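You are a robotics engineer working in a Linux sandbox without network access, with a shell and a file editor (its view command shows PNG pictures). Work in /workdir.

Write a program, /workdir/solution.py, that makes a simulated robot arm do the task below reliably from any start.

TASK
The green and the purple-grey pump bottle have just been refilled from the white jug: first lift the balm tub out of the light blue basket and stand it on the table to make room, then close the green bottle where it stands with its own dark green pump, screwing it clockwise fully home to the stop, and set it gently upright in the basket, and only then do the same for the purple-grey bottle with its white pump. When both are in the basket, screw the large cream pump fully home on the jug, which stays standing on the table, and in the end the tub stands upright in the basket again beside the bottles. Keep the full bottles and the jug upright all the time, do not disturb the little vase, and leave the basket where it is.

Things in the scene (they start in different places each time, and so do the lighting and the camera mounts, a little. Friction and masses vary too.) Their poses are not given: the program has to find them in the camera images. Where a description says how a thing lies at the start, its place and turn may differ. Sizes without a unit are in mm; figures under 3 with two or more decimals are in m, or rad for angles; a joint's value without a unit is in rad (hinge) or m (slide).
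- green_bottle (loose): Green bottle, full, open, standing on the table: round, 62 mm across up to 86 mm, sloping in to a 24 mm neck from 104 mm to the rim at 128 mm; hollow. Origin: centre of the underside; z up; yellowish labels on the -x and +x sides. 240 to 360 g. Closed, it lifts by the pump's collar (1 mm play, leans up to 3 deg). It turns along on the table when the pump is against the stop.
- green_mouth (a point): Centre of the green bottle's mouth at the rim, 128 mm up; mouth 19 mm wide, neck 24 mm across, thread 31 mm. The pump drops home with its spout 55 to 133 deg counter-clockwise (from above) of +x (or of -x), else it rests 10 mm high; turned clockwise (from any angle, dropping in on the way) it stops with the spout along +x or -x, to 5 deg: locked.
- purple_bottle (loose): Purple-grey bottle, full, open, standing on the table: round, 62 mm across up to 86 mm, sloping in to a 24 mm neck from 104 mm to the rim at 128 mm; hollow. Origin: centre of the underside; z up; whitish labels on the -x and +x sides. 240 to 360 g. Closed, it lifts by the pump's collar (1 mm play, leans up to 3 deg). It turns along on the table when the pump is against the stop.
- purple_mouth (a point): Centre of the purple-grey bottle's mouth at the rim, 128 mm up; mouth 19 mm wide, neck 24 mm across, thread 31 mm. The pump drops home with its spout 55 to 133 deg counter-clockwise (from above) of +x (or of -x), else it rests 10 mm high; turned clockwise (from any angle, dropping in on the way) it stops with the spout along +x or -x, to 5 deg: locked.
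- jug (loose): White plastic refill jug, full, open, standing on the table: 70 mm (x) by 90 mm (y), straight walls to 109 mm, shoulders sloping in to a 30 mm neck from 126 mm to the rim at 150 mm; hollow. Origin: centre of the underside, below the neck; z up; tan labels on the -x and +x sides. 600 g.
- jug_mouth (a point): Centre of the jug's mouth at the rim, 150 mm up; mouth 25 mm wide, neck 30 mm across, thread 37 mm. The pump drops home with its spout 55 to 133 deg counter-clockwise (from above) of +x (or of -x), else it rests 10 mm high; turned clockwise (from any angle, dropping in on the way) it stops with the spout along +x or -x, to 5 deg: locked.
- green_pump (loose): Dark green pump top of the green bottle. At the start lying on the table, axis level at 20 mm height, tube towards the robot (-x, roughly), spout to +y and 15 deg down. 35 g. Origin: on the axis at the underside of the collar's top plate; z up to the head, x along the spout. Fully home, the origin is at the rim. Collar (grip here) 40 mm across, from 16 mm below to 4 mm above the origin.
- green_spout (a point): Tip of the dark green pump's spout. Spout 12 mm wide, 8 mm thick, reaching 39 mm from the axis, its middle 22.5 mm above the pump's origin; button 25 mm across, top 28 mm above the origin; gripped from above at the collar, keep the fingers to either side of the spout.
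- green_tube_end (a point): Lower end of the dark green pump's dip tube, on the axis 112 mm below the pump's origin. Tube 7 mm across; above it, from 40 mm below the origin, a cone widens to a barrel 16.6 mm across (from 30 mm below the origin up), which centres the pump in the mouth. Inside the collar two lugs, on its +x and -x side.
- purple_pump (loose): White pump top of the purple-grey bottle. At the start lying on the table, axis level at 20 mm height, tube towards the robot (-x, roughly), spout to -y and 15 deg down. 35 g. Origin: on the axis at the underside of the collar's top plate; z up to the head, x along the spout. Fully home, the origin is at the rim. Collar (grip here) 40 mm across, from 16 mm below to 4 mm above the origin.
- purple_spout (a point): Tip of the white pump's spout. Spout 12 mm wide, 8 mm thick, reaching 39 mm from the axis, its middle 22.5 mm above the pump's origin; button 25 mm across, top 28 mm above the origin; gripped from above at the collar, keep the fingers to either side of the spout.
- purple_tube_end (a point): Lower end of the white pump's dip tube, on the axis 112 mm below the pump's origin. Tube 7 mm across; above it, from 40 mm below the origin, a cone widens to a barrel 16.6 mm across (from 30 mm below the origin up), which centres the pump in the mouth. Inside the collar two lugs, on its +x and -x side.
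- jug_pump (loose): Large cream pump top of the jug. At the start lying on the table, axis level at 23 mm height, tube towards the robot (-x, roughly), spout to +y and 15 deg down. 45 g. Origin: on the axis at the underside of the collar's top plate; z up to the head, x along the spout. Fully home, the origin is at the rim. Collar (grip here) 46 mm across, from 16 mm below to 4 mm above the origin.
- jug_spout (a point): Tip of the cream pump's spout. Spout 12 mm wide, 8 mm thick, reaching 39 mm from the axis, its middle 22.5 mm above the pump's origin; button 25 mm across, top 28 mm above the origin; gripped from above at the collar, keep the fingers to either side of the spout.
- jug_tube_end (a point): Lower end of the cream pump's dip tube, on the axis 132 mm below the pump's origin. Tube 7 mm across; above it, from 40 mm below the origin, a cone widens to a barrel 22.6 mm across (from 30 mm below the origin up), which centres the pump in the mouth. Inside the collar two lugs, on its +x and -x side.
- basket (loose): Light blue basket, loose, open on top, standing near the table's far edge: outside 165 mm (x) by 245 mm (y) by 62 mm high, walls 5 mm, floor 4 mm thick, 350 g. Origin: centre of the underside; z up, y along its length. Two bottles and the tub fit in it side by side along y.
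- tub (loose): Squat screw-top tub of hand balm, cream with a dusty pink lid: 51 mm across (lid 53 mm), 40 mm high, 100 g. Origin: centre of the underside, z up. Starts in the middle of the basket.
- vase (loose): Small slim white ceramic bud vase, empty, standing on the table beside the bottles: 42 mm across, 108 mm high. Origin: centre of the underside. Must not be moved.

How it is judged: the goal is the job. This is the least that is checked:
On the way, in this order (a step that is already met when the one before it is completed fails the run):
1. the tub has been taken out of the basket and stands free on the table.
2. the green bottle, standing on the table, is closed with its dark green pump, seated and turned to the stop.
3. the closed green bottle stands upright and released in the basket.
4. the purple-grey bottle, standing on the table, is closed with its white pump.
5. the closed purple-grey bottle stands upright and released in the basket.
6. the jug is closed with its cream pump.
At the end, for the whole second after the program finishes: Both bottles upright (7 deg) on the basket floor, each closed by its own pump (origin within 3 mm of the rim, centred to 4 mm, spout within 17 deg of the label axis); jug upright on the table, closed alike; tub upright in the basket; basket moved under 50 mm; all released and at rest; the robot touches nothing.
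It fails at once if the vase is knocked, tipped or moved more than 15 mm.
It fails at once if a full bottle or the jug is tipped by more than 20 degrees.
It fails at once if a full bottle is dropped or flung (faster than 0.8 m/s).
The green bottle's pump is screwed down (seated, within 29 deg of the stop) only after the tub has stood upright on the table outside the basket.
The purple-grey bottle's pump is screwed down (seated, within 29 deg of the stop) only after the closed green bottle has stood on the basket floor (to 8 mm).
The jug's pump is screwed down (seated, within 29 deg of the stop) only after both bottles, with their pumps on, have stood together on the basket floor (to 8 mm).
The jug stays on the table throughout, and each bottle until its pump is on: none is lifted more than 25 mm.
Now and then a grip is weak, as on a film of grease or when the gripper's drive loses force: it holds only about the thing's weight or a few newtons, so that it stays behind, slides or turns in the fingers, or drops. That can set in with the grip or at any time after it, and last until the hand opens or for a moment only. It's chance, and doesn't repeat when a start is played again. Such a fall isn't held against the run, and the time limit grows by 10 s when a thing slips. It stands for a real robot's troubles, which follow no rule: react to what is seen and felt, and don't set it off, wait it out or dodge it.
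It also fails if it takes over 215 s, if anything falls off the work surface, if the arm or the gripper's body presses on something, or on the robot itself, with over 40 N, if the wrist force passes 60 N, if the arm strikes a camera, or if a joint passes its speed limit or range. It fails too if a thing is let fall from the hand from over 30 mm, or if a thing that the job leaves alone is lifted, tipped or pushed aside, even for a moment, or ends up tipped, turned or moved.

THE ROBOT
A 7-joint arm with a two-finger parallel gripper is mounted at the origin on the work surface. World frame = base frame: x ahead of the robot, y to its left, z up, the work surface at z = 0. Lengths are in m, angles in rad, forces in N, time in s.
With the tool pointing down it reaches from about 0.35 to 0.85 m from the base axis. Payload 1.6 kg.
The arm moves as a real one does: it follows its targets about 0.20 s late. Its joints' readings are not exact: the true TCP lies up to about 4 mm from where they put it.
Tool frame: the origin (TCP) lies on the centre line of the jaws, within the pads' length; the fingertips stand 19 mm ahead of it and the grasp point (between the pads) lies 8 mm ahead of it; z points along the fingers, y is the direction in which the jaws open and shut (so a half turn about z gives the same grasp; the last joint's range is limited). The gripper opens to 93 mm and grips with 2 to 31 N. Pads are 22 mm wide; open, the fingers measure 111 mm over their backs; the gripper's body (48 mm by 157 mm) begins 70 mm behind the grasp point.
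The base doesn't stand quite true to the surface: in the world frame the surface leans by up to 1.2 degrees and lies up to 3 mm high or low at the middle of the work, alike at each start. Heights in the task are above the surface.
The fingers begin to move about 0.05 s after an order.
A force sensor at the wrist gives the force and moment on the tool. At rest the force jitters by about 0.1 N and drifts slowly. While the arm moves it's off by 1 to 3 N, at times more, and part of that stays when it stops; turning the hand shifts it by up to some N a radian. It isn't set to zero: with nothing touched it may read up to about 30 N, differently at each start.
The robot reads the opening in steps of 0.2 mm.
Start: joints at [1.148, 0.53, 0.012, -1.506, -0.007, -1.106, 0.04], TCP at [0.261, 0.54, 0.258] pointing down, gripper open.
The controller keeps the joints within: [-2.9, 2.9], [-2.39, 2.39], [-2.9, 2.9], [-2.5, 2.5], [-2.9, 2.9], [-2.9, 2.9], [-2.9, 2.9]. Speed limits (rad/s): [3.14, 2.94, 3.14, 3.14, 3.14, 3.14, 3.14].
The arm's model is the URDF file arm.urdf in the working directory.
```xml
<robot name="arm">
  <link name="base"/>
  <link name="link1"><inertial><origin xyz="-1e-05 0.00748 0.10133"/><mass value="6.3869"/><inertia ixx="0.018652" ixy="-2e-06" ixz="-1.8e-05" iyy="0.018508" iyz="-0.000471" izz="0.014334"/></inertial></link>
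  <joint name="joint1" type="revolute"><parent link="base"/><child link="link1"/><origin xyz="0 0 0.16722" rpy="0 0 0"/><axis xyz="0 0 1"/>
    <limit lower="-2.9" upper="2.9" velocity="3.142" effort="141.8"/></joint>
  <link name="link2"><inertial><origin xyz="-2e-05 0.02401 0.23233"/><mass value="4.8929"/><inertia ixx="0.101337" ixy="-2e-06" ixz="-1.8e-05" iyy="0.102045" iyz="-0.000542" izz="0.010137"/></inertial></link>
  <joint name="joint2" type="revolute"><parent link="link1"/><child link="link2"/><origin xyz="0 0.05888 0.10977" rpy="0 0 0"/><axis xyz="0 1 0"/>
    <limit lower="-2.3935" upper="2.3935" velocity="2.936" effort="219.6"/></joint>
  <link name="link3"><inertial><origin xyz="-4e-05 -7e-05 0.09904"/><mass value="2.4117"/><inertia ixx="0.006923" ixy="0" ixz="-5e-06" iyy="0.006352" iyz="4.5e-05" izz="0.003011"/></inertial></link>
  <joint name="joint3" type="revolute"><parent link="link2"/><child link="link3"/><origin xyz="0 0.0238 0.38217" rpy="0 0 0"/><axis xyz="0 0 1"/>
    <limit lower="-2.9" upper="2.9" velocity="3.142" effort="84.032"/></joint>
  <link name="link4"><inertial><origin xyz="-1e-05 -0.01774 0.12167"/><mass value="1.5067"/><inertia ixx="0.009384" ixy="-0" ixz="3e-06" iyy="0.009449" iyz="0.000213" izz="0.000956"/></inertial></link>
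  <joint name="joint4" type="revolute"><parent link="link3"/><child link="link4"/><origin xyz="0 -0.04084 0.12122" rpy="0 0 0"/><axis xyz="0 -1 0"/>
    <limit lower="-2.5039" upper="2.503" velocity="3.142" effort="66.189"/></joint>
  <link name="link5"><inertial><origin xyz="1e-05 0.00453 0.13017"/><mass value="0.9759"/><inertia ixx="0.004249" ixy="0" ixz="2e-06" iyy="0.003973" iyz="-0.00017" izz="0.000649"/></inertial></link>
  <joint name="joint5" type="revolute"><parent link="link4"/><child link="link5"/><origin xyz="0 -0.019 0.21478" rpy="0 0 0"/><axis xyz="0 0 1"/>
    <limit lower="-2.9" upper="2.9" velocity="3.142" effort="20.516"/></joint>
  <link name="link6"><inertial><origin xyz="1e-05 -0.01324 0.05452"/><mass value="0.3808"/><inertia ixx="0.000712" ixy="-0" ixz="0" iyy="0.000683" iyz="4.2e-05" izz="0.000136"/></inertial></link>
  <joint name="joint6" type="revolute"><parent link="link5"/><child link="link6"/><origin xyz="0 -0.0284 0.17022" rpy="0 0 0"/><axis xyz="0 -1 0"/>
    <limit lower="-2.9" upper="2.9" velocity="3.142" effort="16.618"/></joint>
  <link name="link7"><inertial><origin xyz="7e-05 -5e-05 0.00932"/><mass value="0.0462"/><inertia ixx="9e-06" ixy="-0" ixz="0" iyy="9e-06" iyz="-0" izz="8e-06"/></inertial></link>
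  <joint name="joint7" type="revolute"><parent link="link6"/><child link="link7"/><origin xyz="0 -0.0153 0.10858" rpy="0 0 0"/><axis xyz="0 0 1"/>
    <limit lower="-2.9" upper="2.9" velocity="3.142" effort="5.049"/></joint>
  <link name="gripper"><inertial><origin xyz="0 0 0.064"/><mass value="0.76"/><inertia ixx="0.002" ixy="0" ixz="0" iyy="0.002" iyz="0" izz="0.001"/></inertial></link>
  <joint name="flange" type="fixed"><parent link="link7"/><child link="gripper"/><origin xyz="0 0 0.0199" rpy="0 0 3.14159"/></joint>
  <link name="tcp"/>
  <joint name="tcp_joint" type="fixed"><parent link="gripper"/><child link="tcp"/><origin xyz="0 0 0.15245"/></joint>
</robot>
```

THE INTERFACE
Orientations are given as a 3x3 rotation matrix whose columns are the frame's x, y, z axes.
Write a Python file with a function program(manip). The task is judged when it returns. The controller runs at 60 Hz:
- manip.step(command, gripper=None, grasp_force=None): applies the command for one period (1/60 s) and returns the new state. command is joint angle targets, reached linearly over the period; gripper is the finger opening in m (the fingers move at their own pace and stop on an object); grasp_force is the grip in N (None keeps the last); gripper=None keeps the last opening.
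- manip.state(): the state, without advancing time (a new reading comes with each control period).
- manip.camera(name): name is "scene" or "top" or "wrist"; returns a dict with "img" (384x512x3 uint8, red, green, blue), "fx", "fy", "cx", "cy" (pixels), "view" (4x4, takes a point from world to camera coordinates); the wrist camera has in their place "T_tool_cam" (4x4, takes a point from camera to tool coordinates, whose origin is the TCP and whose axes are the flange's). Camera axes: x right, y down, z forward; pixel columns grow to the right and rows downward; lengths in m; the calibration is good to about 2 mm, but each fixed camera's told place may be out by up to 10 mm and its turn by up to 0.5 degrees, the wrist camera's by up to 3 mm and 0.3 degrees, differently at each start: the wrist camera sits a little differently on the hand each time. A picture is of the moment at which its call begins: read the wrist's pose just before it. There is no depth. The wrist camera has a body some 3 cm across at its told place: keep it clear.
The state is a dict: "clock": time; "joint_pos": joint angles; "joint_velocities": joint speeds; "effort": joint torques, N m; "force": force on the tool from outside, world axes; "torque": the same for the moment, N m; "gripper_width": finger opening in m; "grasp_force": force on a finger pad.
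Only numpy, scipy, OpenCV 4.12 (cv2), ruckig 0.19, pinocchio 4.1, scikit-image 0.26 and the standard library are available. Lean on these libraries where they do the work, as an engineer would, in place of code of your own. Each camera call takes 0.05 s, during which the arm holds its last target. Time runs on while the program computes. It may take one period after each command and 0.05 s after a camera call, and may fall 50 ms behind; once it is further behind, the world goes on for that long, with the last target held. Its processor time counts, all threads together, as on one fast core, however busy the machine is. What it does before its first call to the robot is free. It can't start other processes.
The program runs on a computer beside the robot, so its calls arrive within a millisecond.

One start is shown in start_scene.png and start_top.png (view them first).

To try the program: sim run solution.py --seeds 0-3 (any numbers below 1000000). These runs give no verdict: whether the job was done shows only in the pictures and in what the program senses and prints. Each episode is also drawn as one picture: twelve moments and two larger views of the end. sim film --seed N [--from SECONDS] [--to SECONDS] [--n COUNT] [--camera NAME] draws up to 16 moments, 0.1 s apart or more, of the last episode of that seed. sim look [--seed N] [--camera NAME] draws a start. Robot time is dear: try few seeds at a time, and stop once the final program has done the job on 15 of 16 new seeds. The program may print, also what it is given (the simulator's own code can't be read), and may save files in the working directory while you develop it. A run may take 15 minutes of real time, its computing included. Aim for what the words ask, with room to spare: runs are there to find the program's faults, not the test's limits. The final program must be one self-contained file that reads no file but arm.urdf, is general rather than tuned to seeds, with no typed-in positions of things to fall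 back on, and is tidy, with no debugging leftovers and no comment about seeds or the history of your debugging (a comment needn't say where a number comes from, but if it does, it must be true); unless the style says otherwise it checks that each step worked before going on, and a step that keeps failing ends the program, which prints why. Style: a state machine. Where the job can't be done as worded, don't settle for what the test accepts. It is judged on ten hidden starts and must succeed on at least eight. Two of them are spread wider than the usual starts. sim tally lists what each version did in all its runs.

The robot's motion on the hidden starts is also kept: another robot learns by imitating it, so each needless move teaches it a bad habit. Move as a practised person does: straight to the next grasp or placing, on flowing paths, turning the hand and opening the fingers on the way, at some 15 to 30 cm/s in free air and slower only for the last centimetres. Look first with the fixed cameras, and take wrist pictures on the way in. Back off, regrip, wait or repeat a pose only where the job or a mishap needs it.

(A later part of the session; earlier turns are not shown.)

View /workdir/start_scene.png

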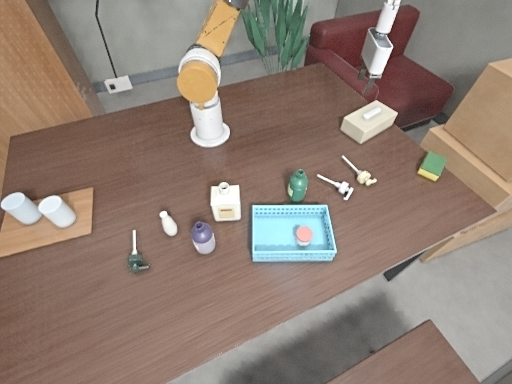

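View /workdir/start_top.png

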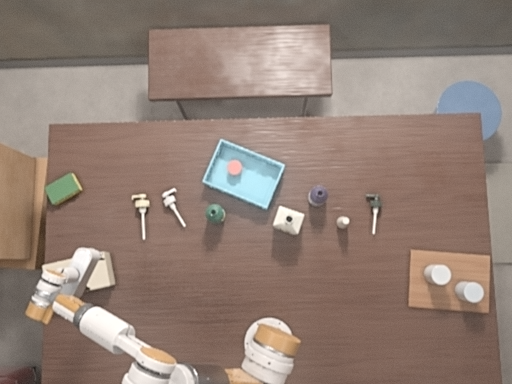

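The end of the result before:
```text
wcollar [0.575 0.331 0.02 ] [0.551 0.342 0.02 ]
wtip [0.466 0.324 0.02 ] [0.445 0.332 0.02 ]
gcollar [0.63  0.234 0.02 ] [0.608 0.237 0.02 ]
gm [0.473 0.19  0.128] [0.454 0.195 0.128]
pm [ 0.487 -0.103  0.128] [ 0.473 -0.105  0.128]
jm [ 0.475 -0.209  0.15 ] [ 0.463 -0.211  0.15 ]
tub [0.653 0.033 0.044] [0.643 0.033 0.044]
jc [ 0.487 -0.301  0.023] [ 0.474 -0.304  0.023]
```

```bash
cd /workdir; cat > dev/survey.py <<'E'
import numpy as np, pickle, pinocchio as pin
from scipy.spatial.transform import Rotation as Ro, Slerp
M=pin.buildModelFromUrdf('/workdir/arm.urdf'); D=M.createData(); F=M.getFrameId('tcp')
def fk(q):
    pin.framesForwardKinematics(M,D,q); return D.oMf[F].homogeneous.copy()
def ik(T,q):
    q=q.copy()
    for i in range(60):
        C=fk(q); e=np.r_[T[:3,3]-C[:3,3],pin.log3(T[:3,:3]@C[:3,:3].T)]
        if np.abs(e).max()<1e-5: break
        J=pin.computeFrameJacobian(M,D,q,F,pin.LOCAL_WORLD_ALIGNED)
        dq=J.T@np.linalg.solve(J@J.T+1e-4*np.eye(6),e); q+=dq*min(1,.3/np.abs(dq).max())
    return q
def pose(p,az,tilt,back=0):
    # az: heading of tool x; tilt>0: wrist leans towards +x tool side
    T=np.eye(4); T[:3,:3]=(Ro.from_euler('z',az)*Ro.from_euler('y',tilt)*Ro.from_euler('x',np.pi)).as_matrix()
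    T[:3,3]=np.array(p)-T[:3,2]*(0.008+back); return T
def program(m):
    log=[];pics=[]
    S={'q':m.state()['joint_pos'].copy()}
    def step(q,g=None,f=None):
        s=m.step(q,g,f); S['q']=q; log.append((q.copy(),s)); return s
    def hold(t,g=None,f=None):
        for i in range(int(t*60)): step(S['q'],g,f)
    def snap(tag,n='wrist'):
        s=m.state(); c=m.camera(n); pics.append((tag,n,s,c))
    def go(T,t,g=None,snaps=()):
        A=fk(S['q']); w=pin.log3(T[:3,:3]@A[:3,:3].T); n=int(t*60)
        for i in range(1,n+1):
            u=i/n; u=u**3*(10-15*u+6*u*u); B=np.eye(4); B[:3,:3]=pin.exp3(w*u)@A[:3,:3]; B[:3,3]=A[:3,3]+u*(T[:3,3]-A[:3,3])
            step(ik(B,S['q']),g)
            if any(i==int(k*n) for k in snaps): snap('moving')
    def goj(T,t,seed=None):
        a=S['q']; b=ik(T,a if seed is None else np.array(seed)); n=int(t*60); print(b.round(2))
        for i in range(1,n+1):
            u=i/n; u=u**3*(10-15*u+6*u*u); step(a+(b-a)*u)
    r=np.radians
    print(fk(S['q']).round(3))
    snap('start','top');snap('start','scene');snap('start')
    go(pose([.645,.033,.22],0,0),3,snaps=(.5,.62,.75)); hold(.6); snap('tub_hi')
    go(pose([.645,.033,.11],0,0),1,.07); hold(.6); snap('tub_lo')
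    go(pose([.645,.033,.22],0,0),1)
    go(pose([.46,.193,.21],0,0),1.5); hold(.6); snap('green_top')
    P=[.555,.338,.026]
    go(pose(P,r(4),r(35),.2),2); hold(.6); snap('pump_far')
    go(pose(P,r(4),r(35),.08),1); hold(.6); snap('pump_mid')
    go(pose(P,r(4),r(35),.0),1.5); hold(.6); snap('pump_at');snap('pump_at','scene')
    hold(1,0.0,20); snap('pump_closed'); print(m.state())
    go(pose([.55,.33,.3],r(4),r(35)),1.5); hold(.5);snap('pump_up')
    goj(pose([.478,-.104,.128+.112+.03],r(90),r(55)),4,[0,0,0,-2,1,-1,0]); hold(.6); snap('hover');snap('hover','scene');snap('hover','top')
    go(pose([.478,-.104,.128+.112+.005],r(90),r(55)),1); hold(.6); snap('hover2')
    go(pose([.478,-.104,.33],r(90),r(55)),1)
    go(pose([.7,-.15,.5],r(90),r(55)),2); hold(.6); snap('show','scene'); snap('show')
    go(pose([.72,-.15,.5],r(30),r(0)),2); hold(.6); snap('show2','scene')
    go(pose([.74,-.15,.55],r(-30),r(0)),2); hold(.6); snap('show3','scene')
    go(pose([.74,-.15,.55],r(70),r(0)),2); hold(.6); snap('show4','scene')
    pickle.dump((log,pics),open('/workdir/dev/d/survey.pkl','wb'))
E
cat > dev/fake.py <<'E'
import sys,numpy as np,importlib
sys.path.insert(0,'/workdir/dev')
import survey
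class F:
    q=np.array([1.148, 0.53, 0.012, -1.506, -0.007, -1.106, 0.04]); mv=np.zeros(7); mq=np.zeros(7); low=[]
    def state(s): return {'joint_pos':s.q}
    def camera(s,n): return None
    def step(s,q,g,f): s.mv=np.maximum(s.mv,abs(q-s.q)*60); s.mq=np.maximum(s.mq,abs(q)); s.q=q; s.low.append(survey.fk(q)[:3,3]); return {}
f=F(); survey.program(f); print(f.mv,f.mq); print(np.array(f.low)[::30].round(2)[28:46])
E
python3 dev/fake.py
```

```text
[[ 0.434  0.901  0.     0.261]
 [ 0.901 -0.434 -0.     0.54 ]
 [-0.     0.    -1.     0.257]
 [ 0.     0.     0.     1.   ]]
{'joint_pos': array([-0.10328516,  1.75053438,  2.08049663, -1.22909783, -1.29724362,
       -2.25931111,  1.27742126])}
Traceback (most recent call last):
  File "/workdir/dev/fake.py", line 9, in <module>
    f=F(); survey.program(f); print(f.mv,f.mq); print(np.array(f.low)[::30].round(2)[28:46])
           ~~~~~~~~~~~~~~^^^
  File "/workdir/dev/survey.py", line 50, in program
    goj(pose([.478,-.104,.128+.112+.03],r(90),r(55)),4,[0,0,0,-2,1,-1,0]); hold(.6); snap('hover');snap('hover','scene');snap('hover','top')
    ~~~^^^^^^^^^^^^^^^^^^^^^^^^^^^^^^^^^^^^^^^^^^^^^^^^^^^^^^^^^^^^^^^^^^
  File "/workdir/dev/survey.py", line 34, in goj
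    a=S['q']; b=ik(T,a if seed is None else np.array(seed)); n=int(t*60); print(b.round(2))
                ~~^^^^^^^^^^^^^^^^^^^^^^^^^^^^^^^^^^^^^^^^^
  File "/workdir/dev/survey.py", line 12, in ik
    dq=J.T@np.linalg.solve(J@J.T+1e-4*np.eye(6),e); q+=dq*min(1,.3/np.abs(dq).max())
                                                    ^^^^^^^^^^^^^^^^^^^^^^^^^^^^^^^^
numpy._core._exceptions._UFuncOutputCastingError: Cannot cast ufunc 'add' output from dtype('float64') to dtype('int64') with casting rule 'same_kind'
```

```bash
cd /workdir; python3 - <<'E'
s=open('dev/survey.py').read()
s=s.replace("q=q.copy()\n    for i in range(60)","q=np.array(q,float)\n    for i in range(60)")
s=s.replace("        dq=J.T","        J[:,2]=0\n        dq=J.T")
s=s.replace("go(pose(P,r(4),r(35),.2),2)","go(pose(np.add(P,[-.02,0,.17]),r(4),r(35)),2)").replace("go(pose(P,r(4),r(35),.08),1)","go(pose(np.add(P,[0,0,.07]),r(4),r(35)),1)")
s=s.replace("go(pose([.55,.33,.3],r(4),r(35)),1.5)","go(pose([.5,.3,.3],r(4),r(35)),2)")
s=s.replace("r(90),r(55)","r(90),r(55)")
open('dev/survey.py','w').write(s)
E
python3 dev/fake.py
```

```text
[[ 0.434  0.901  0.     0.261]
 [ 0.901 -0.434 -0.     0.54 ]
 [-0.     0.    -1.     0.257]
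 [ 0.     0.     0.     1.   ]]
{'joint_pos': array([ 0.47198899,  1.19808929,  0.012     , -0.88337199,  0.21977829,
       -1.62888515,  0.35821607])}
[ 0.27  0.49  0.   -2.01 -0.99 -1.24 -0.66]
[7.42492785e-01 1.07663578e+01 5.62473959e-03 2.48195092e+01
 1.92421274e+00 1.41066585e+01 2.45053410e+00] [1.148      1.19808929 0.012      2.03149328 1.00674014 2.32064544
 1.4205514 ]
[[ 0.56  0.34  0.03]
 [ 0.56  0.34  0.03]
 [ 0.56  0.34  0.03]
 [ 0.56  0.34  0.03]
 [ 0.56  0.34  0.05]
 [ 0.54  0.32  0.15]
 [ 0.51  0.31  0.26]
 [ 0.5   0.3   0.31]
 [ 0.5   0.3   0.31]
 [ 0.5   0.3   0.3 ]
 [ 0.51  0.26  0.29]
 [ 0.51  0.19  0.28]
 [ 0.5   0.08  0.27]
 [ 0.49 -0.01  0.27]
 [ 0.49 -0.07  0.27]
 [ 0.48 -0.09  0.27]
 [ 0.48 -0.1   0.27]
 [ 0.48 -0.1   0.27]]
```

```bash
cd /workdir; python3 - <<'E'
s=open('dev/survey.py').read()
s=s.replace("r(90),r(55)","r(-70),r(-55)").replace("[.7,-.15,.5]","[.66,-.2,.5]").replace("[.72,-.15,.5]","[.67,-.15,.48]").replace("[.74,-.15,.55]","[.67,-.15,.48]")
open('dev/survey.py','w').write(s)
E
python3 dev/fake.py | head -12
```

```text
[[ 0.434  0.901  0.     0.261]
 [ 0.901 -0.434 -0.     0.54 ]
 [-0.     0.    -1.     0.257]
 [ 0.     0.     0.     1.   ]]
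{'joint_pos': array([ 0.47198899,  1.19808929,  0.012     , -0.88337199,  0.21977829,
       -1.62888515,  0.35821607])}
[ 0.26  0.37  0.   -2.24 -1.3  -1.01  2.5 ]
[0.74249278 0.53478408 0.00562474 0.97903787 1.41381747 1.1940112
 2.63387026] [1.148      1.19808929 0.012      2.26198162 1.34393143 1.919761
 2.58496351]
[[ 0.56  0.34  0.03]
 [ 0.56  0.34  0.03]
```

```bash
cd /workdir; sim run dev/survey.py --seeds 0; python3 - <<'E'
import pickle,cv2,numpy as np
log,pics=pickle.load(open('/workdir/dev/d/survey.pkl','rb'))
ims=[]
for t,n,s,c in pics:
    if n=='wrist':
        im=c['img'][...,::-1].copy(); cv2.putText(im,t,(5,15),0,.5,(0,255,255)); ims.append(im)
while len(ims)%4: ims.append(ims[0]*0)
cv2.imwrite('dev/m.png',np.vstack([np.hstack(ims[i:i+4]) for i in range(0,len(ims),4)]))
ims=[c['img'][...,::-1] for t,n,s,c in pics if n=='scene'][1:]
cv2.imwrite('dev/m2.png',np.vstack([np.hstack(ims[i:i+3]) for i in range(0,6,3)]))
E
```

View /workdir/dev/m.png

View /workdir/dev/m2.png

```text
seed 0: ran (38.2 s)
  peaks (forces smoothed over 0.04 s; joint_speed as a share of its limit): {'wrist_N': 0.88, 'joint_speed': 0.8}
  printed:
    [[ 0.435  0.901 -0.     0.261]
     [ 0.901 -0.435 -0.     0.54 ]
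     [-0.    -0.    -1.     0.257]
     [ 0.     0.     0.     1.   ]]
    {'clock': 16.3, 'joint_pos': array([ 0.47196448,  1.19809974,  0.01188526, -0.88333619,  0.21960327,
           -1.62891751,  0.35814195]), 'joint_velocities': array([-0.00113059, -0.00247435, -0.0004919 ,  0.00316856, -0.00221012,
            0.00029788,  0.00036442]), 'effort': array([-1.61516864e+00, -4.30751640e+01, -2.04602699e+00,  8.47872501e+00,
           -2.62004066e-01, -6.94278300e-01, -3.29209856e-02]), 'force': array([ 2.39432473,  3.48519267, -7.85710003]), 'torque': array([ 0.04716181, -0.4994505 , -0.08570408]), 'grasp_force': 19.918758886464047, 'gripper_width': 0.039159}
    [ 0.26  0.37  0.   -2.24 -1.3  -1.01  2.5 ]
seed 0 drawn, picture: /workdir/pics/film_27_0.png
1 run
```

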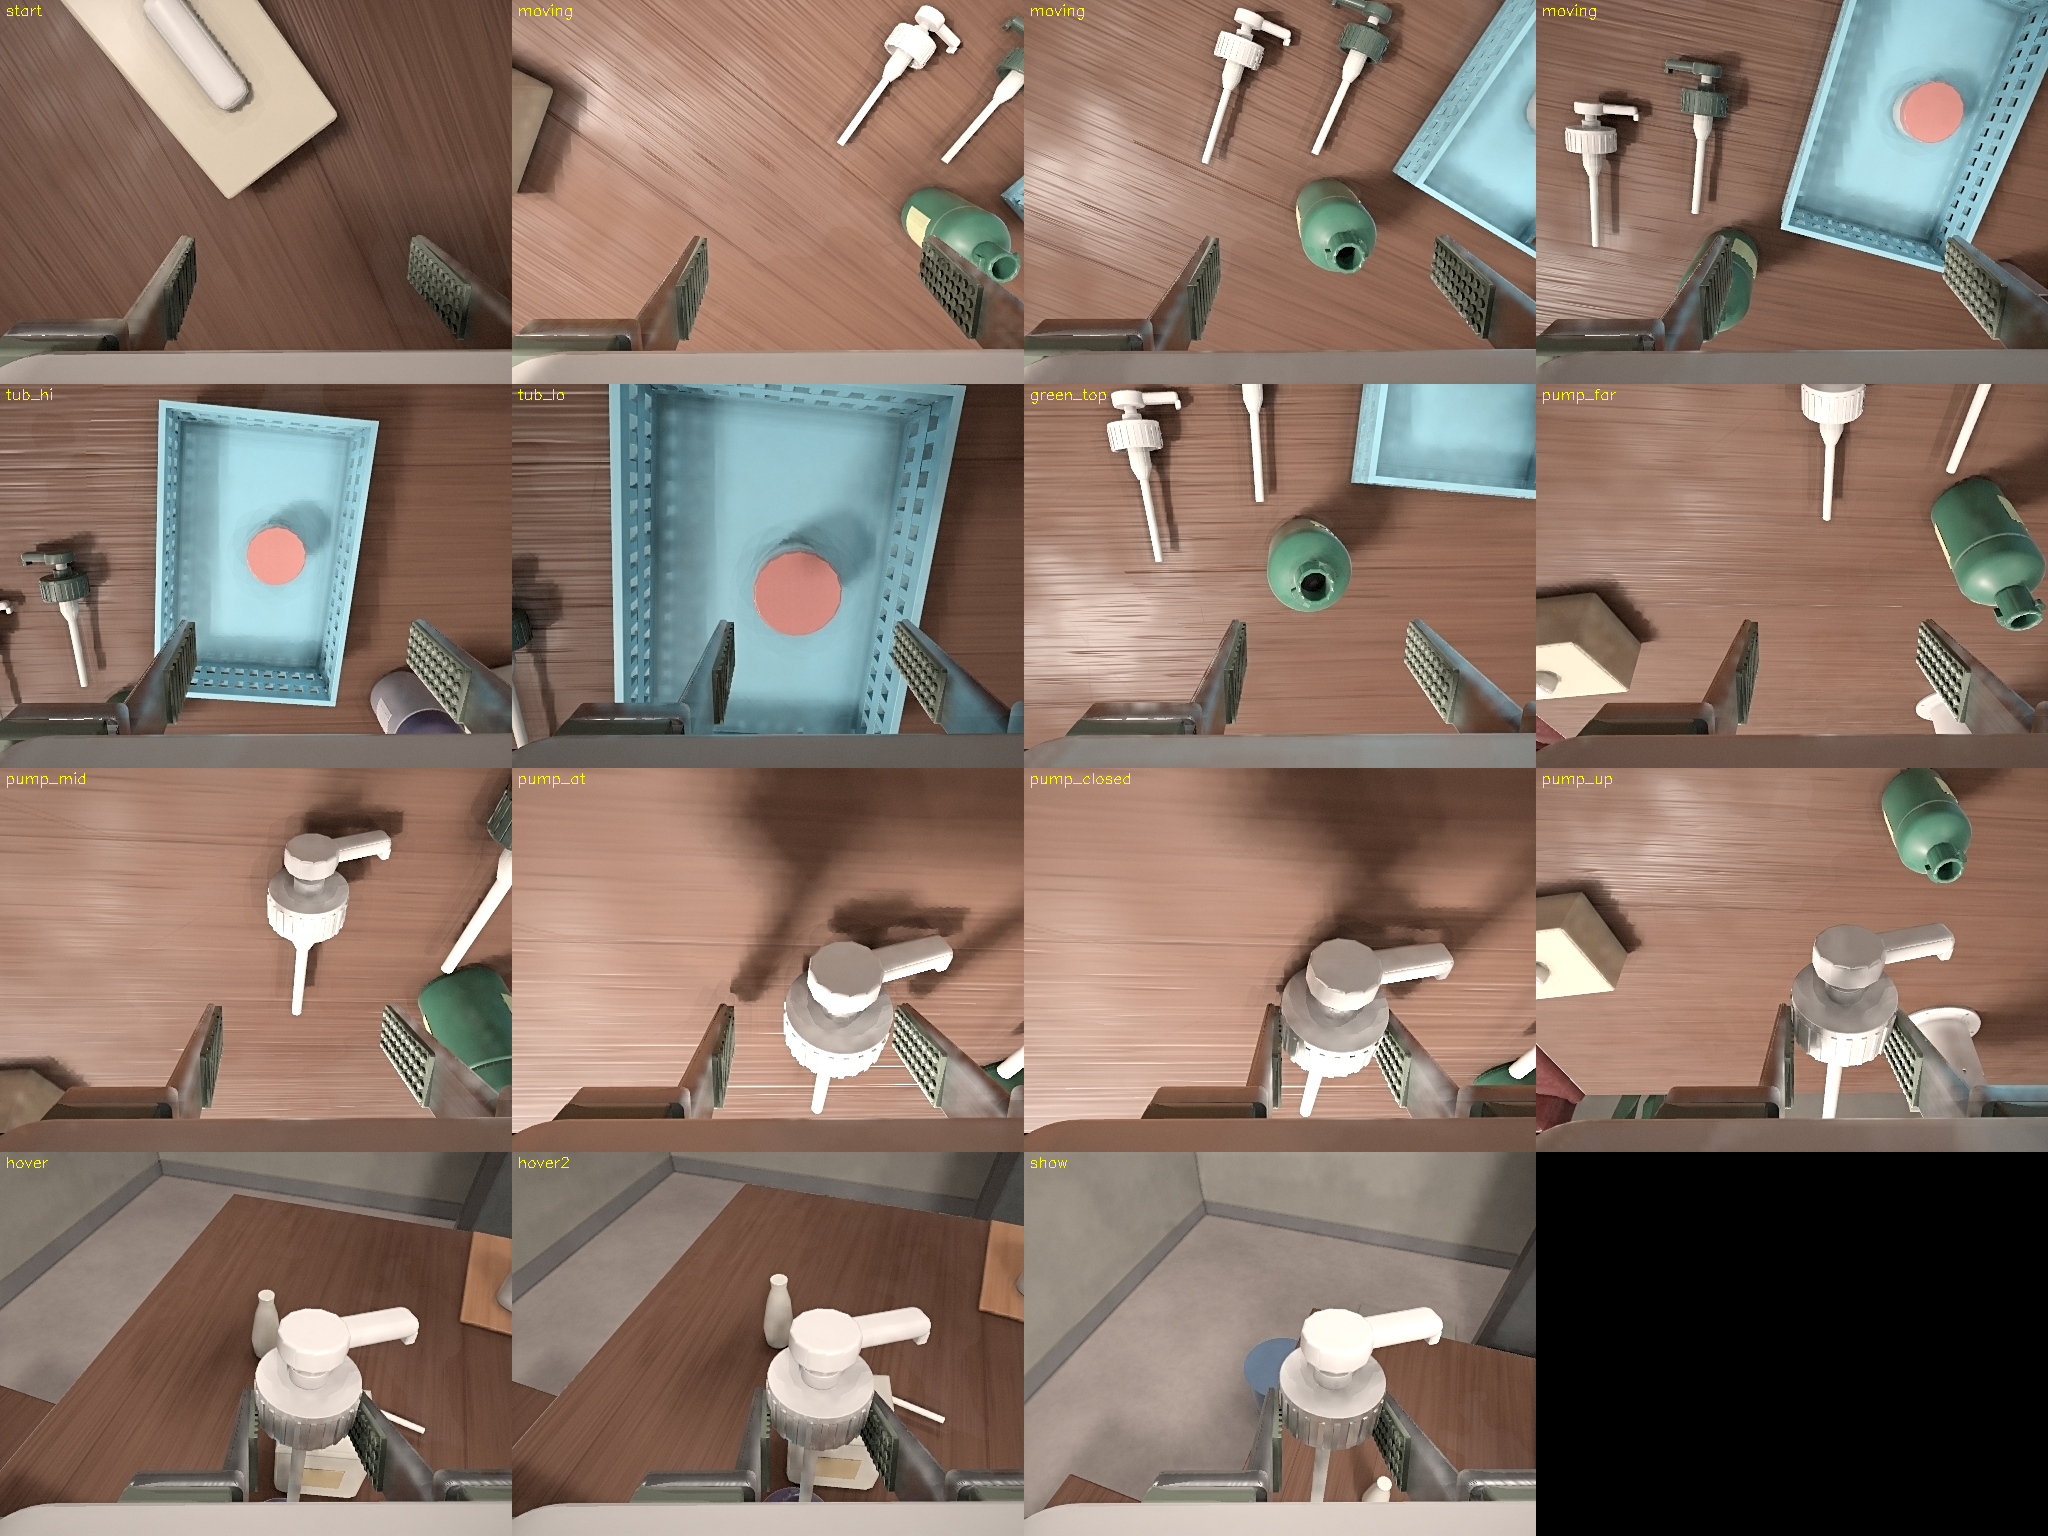

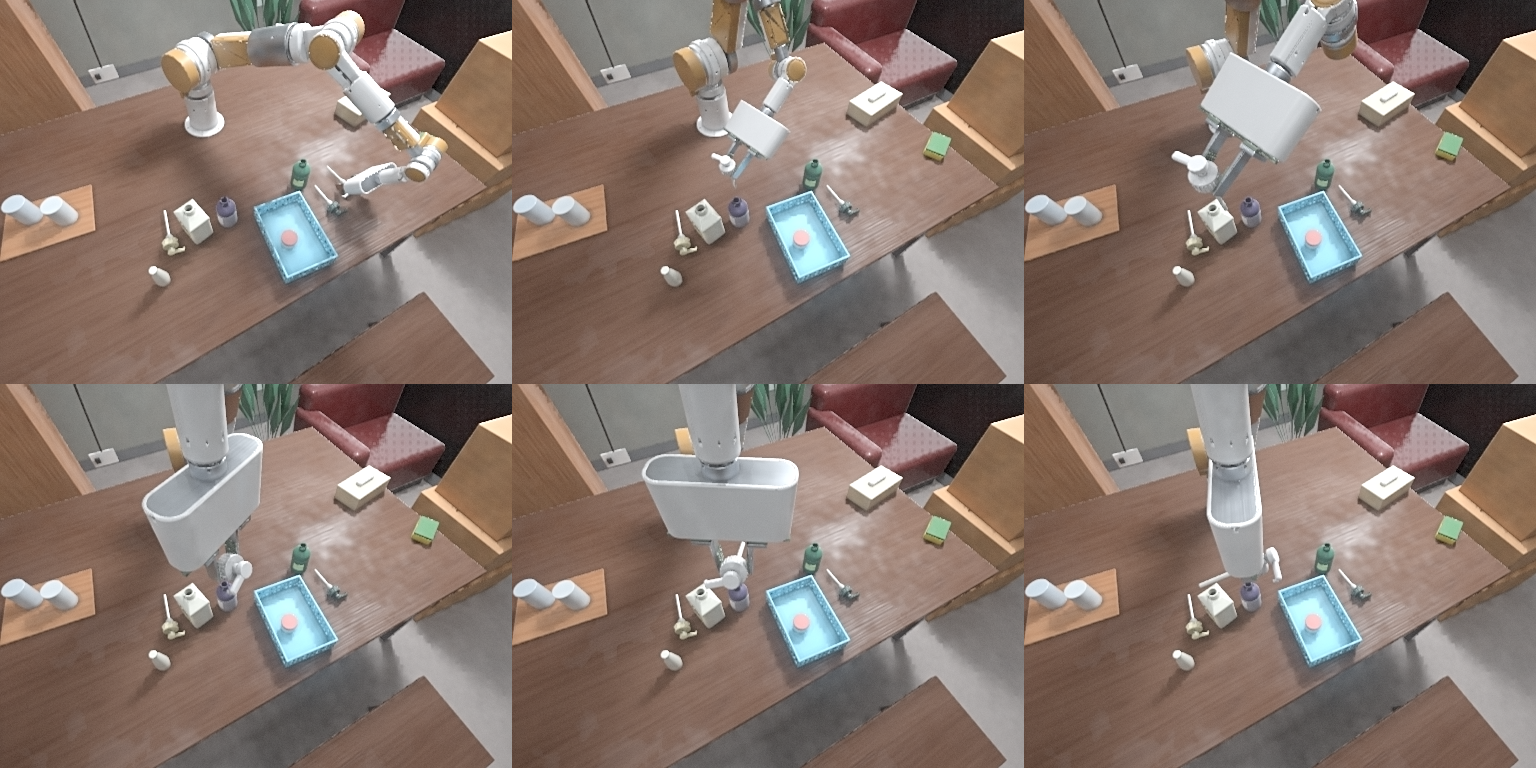

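```bash
cd /workdir; python3 - <<'E'
import pickle,cv2,numpy as np,sys
sys.path.insert(0,'dev'); from survey import fk
log,pics=pickle.load(open('/workdir/dev/d/survey.pkl','rb'))
P={t:c['img'][...,::-1] for t,n,s,c in pics if n=='wrist'}
z=lambda im,x,y,w=200,h=200,k=3:cv2.resize(im[y:y+h,x:x+w],None,fx=k,fy=k,interpolation=cv2.INTER_CUBIC)
mv=[c['img'][...,::-1] for t,n,s,c in pics if t=='moving']
cv2.imwrite('dev/m.png',np.vstack([np.hstack([z(P['pump_closed'],235,160),z(P['pump_up'],235,155),z(P['hover'],235,150)]),np.hstack([z(mv[1],170,0),z(P['green_top'],190,100,150,150,4),z(P['pump_far'],362,100,150,150,4)]),np.hstack([z(P['start'],60,184),z(P['start'],312,184),z(P['hover'],220,120,100,100,6)])]))
t=np.array([s['clock'] for q,s in log]); qc=np.array([q for q,s in log]); qm=np.array([s['joint_pos'] for q,s in log]); F=np.array([s['force'] for q,s in log]); Tq=np.array([s['torque'] for q,s in log])
np.set_printoptions(precision=3,suppress=True,linewidth=150)
# ARX identification
i0=np.searchsorted(t,3.3)
from scipy.optimize import least_squares
from scipy.signal import lfilter
for j in (0,1,3,6):
  best=[]
  for d in range(0,13):
    for order in (1,2,3):
      def res(p):
        u=np.r_[np.full(d,qc[i0,j]),qc[i0:,j]][:len(qc)-i0]-qc[i0,j]; a=np.exp(-1/60/abs(p[0]))
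        for k in range(order): u=lfilter([1-a],[1,-a],u)
        return (u+qc[i0,j]-qm[i0:,j])[30:]
      r=least_squares(res,[.05]); best.append((np.sqrt(np.mean(r.fun**2)),d,order,r.x[0]))
  print(j,sorted(best)[:3])
for i in range(0,len(t),30): print(round(t[i],2),F[i],Tq[i],round(log[i][1]['gripper_width'],4),round(log[i][1]['grasp_force'],1))
i=np.searchsorted(t,15.2)
print([(round(s['gripper_width'],4),round(s['grasp_force'],1)) for q,s in log[i:i+50:2]])
print(qm[i:i+60].std(0)*1000,(qm-qc)[i:i+60].mean(0)*1000)
E
```

View /workdir/dev/m.png

View /workdir/pics/film_27_0.png

```text
0 [(np.float64(0.00031067465447296615), 5, 2, np.float64(0.06013496160619914)), (np.float64(0.0003181670295229282), 4, 3, np.float64(0.0481576437049097)), (np.float64(0.0003214696418840102), 6, 1, np.float64(0.09608016265797456))]
1 [(np.float64(0.0008226945406754321), 8, 1, np.float64(0.060071867947085286)), (np.float64(0.0008305186472771991), 6, 3, np.float64(0.03611784328029381)), (np.float64(0.0008307078411225259), 7, 2, np.float64(0.0421129113863223))]
3 [(np.float64(0.0005462579023094231), 6, 1, np.float64(0.09623706491355973)), (np.float64(0.0005850786666147351), 4, 2, np.float64(0.06860567249509299)), (np.float64(0.0006138840143798933), 3, 3, np.float64(0.053826442787183834))]
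6 [(np.float64(0.0002456108048596806), 1, 3, np.float64(0.06509477519948295)), (np.float64(0.00033421078346384164), 3, 2, np.float64(0.07712321049823052)), (np.float64(0.00035210351906293075), 5, 1, np.float64(0.11333404132893374))]
0.17 [ 2.479  4.302 -7.11 ] [ 0.111 -0.136 -0.042] 0.0932 0.0
0.67 [ 1.913  5.007 -6.883] [ 0.12  -0.115 -0.043] 0.0932 0.0
1.17 [ 2.812  4.436 -8.127] [ 0.119 -0.101 -0.039] 0.0932 0.0
1.72 [ 3.808  6.172 -7.642] [ 0.064 -0.151 -0.043] 0.0932 0.0
2.27 [ 2.385  5.138 -6.358] [ 0.088 -0.083 -0.018] 0.0932 0.0
2.82 [ 3.281  4.267 -7.162] [ 0.063 -0.092 -0.01 ] 0.0932 0.0
3.32 [ 3.309  2.953 -7.423] [ 0.061 -0.091 -0.018] 0.0932 0.0
3.82 [ 2.973  3.865 -7.426] [ 0.053 -0.078 -0.021] 0.0932 0.0
4.37 [ 2.138  3.904 -7.353] [ 0.043 -0.087 -0.01 ] 0.0701 0.0
4.87 [ 3.339  3.06  -7.53 ] [ 0.056 -0.088 -0.005] 0.0701 0.0
5.37 [ 2.931  3.59  -6.991] [ 0.061 -0.085 -0.023] 0.0701 0.0
5.92 [ 3.346  3.077 -7.406] [ 0.047 -0.093 -0.019] 0.0701 0.0
6.42 [ 1.347  4.097 -7.891] [ 0.066 -0.074 -0.014] 0.0701 0.0
6.92 [ 2.556  3.598 -6.643] [ 0.048 -0.099 -0.018] 0.0701 0.0
7.42 [ 1.802  4.011 -6.54 ] [ 0.04  -0.098 -0.009] 0.0701 0.0
7.92 [ 2.339  6.068 -6.218] [ 0.094 -0.061 -0.014] 0.0701 0.0
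8.42 [ 2.784  3.533 -6.953] [ 0.056 -0.078 -0.016] 0.0701 0.0
8.97 [ 2.906  3.449 -7.063] [ 0.057 -0.092 -0.008] 0.0701 0.0
9.47 [ 3.156  2.678 -7.096] [ 0.047 -0.157 -0.029] 0.0701 0.0
9.97 [ 0.807  4.523 -8.822] [ 0.064 -0.337 -0.058] 0.0701 0.0
10.47 [ 3.758  4.512 -7.942] [ 0.084 -0.527 -0.1  ] 0.0701 0.0
10.97 [ 2.911  3.934 -8.053] [ 0.076 -0.563 -0.094] 0.0701 0.0
11.52 [ 2.476  3.706 -8.173] [ 0.068 -0.559 -0.1  ] 0.0701 0.0
12.02 [ 2.549  2.493 -8.588] [ 0.053 -0.532 -0.087] 0.0701 0.0
12.52 [ 3.081  4.283 -8.13 ] [ 0.07  -0.573 -0.093] 0.0701 0.0
13.07 [ 3.246  3.746 -7.619] [ 0.065 -0.552 -0.092] 0.0701 0.0
13.57 [ 2.447  3.952 -7.782] [ 0.066 -0.535 -0.087] 0.0701 0.0
14.07 [ 2.893  4.519 -7.02 ] [ 0.07  -0.555 -0.086] 0.0701 0.0
14.57 [ 2.646  3.365 -7.711] [ 0.057 -0.546 -0.092] 0.0701 0.0
15.07 [ 2.694  3.799 -7.872] [ 0.07  -0.553 -0.098] 0.0701 0.0
15.67 [ 2.479  3.597 -8.002] [ 0.068 -0.544 -0.094] 0.0392 19.9
16.17 [ 2.343  3.53  -7.67 ] [ 0.051 -0.491 -0.086] 0.0392 19.9
16.72 [ 3.036  4.78  -8.96 ] [ 0.089 -0.652 -0.089] 0.0392 15.0
17.22 [ 3.043  3.309 -9.24 ] [ 0.076 -0.589 -0.093] 0.0389 20.0
17.72 [ 0.564  4.533 -8.155] [ 0.079 -0.583 -0.098] 0.0389 20.0
18.22 [ 1.956  2.619 -8.092] [ 0.054 -0.567 -0.094] 0.0389 20.0
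18.72 [ 2.708  3.758 -8.074] [ 0.073 -0.582 -0.09 ] 0.0389 20.0
19.27 [ 2.304  3.894 -8.394] [ 0.086 -0.579 -0.104] 0.0389 20.0
19.77 [ 2.801  3.314 -7.771] [ 0.139 -0.561 -0.087] 0.0389 20.0
20.27 [ 3.07   1.632 -7.489] [ 0.268 -0.486 -0.051] 0.0389 20.0
20.77 [ 1.292  3.096 -9.133] [ 0.51  -0.339  0.017] 0.0389 20.0
21.27 [ 3.918  3.062 -6.639] [ 0.679 -0.129  0.071] 0.0389 20.0
21.77 [ 2.929  4.016 -5.919] [0.727 0.082 0.106] 0.0389 20.0
22.27 [ 2.501  3.204 -6.221] [0.72  0.221 0.105] 0.0389 20.0
22.77 [ 2.527  2.962 -6.536] [0.701 0.246 0.132] 0.0389 20.0
23.27 [ 2.589  3.023 -6.698] [0.689 0.248 0.114] 0.0389 20.0
23.92 [ 2.686  2.797 -6.821] [0.691 0.24  0.12 ] 0.0389 20.0
24.42 [ 2.43   2.709 -6.288] [0.694 0.241 0.105] 0.0389 20.0
24.92 [ 2.105  3.224 -6.638] [0.696 0.249 0.113] 0.0389 20.0
25.47 [ 2.466  3.206 -6.916] [0.704 0.254 0.107] 0.0389 20.0
25.97 [ 2.076  2.992 -5.942] [0.694 0.25  0.111] 0.0389 20.0
26.47 [ 2.538  2.648 -6.785] [0.689 0.257 0.101] 0.0389 20.0
26.97 [ 1.441  2.424 -6.202] [0.712 0.259 0.11 ] 0.0389 20.0
27.47 [ 2.203  4.142 -5.673] [0.691 0.245 0.115] 0.0389 20.0
27.97 [ 2.861  2.217 -6.979] [0.68  0.249 0.114] 0.0389 20.0
28.47 [ 2.663  2.988 -6.864] [0.701 0.24  0.126] 0.0389 20.0
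29.07 [ 2.723  3.006 -6.71 ] [0.695 0.239 0.125] 0.0389 20.0
29.57 [ 2.361  3.081 -6.617] [0.65  0.263 0.119] 0.0389 20.0
30.07 [ 2.973  3.241 -6.672] [0.407 0.275 0.083] 0.0389 20.0
30.57 [ 2.885  2.413 -7.005] [0.134 0.023 0.005] 0.0389 20.0
31.07 [ 2.589  3.901 -7.588] [ 0.075 -0.111 -0.041] 0.0389 20.0
31.62 [ 2.721  4.025 -7.531] [ 0.083 -0.109 -0.031] 0.0389 20.0
32.12 [ 2.66   4.187 -7.504] [ 0.058 -0.113 -0.032] 0.0389 20.0
32.62 [ 2.853  3.576 -6.931] [ 0.054 -0.091 -0.012] 0.0389 20.0
33.12 [ 3.709  4.145 -7.534] [ 0.061 -0.073 -0.007] 0.0389 20.0
33.62 [ 3.385  3.47  -7.93 ] [ 0.065 -0.052  0.006] 0.0389 20.0
34.12 [ 3.067  3.164 -7.429] [ 0.052 -0.053 -0.007] 0.0389 20.0
34.67 [ 3.179  3.711 -6.681] [ 0.075 -0.065  0.   ] 0.0389 20.0
35.17 [ 3.278  3.287 -7.131] [ 0.07  -0.078 -0.022] 0.0389 20.0
35.67 [ 2.571  4.337 -7.151] [ 0.079 -0.123 -0.036] 0.0389 20.0
36.17 [ 2.242  4.553 -7.675] [ 0.113 -0.143 -0.039] 0.0389 20.0
36.67 [ 1.883  4.548 -7.708] [ 0.104 -0.127 -0.045] 0.0389 20.0
[(0.0701, 0.0), (0.0701, 0.0), (0.0666, 0.0), (0.0598, 0.0), (0.0515, 0.1), (0.0424, 0.1), (0.0392, 19.9), (0.0392, 19.9), (0.0392, 19.9), (0.0392, 19.9), (0.0392, 19.9), (0.0392, 19.9), (0.0392, 19.9), (0.0392, 19.9), (0.0392, 19.9), (0.0392, 19.9), (0.0392, 19.9), (0.0392, 19.9), (0.0392, 19.9), (0.0392, 19.9), (0.0392, 19.9), (0.0392, 19.9), (0.0392, 19.9), (0.0392, 19.9), (0.0392, 19.9)]
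[0.014 0.028 0.012 0.131 0.083 0.023 0.019] [-0.041 -0.007 -0.03  -0.132 -0.202  0.025 -0.019]
<stdin>:19: RuntimeWarning: divide by zero encountered in scalar divide
```

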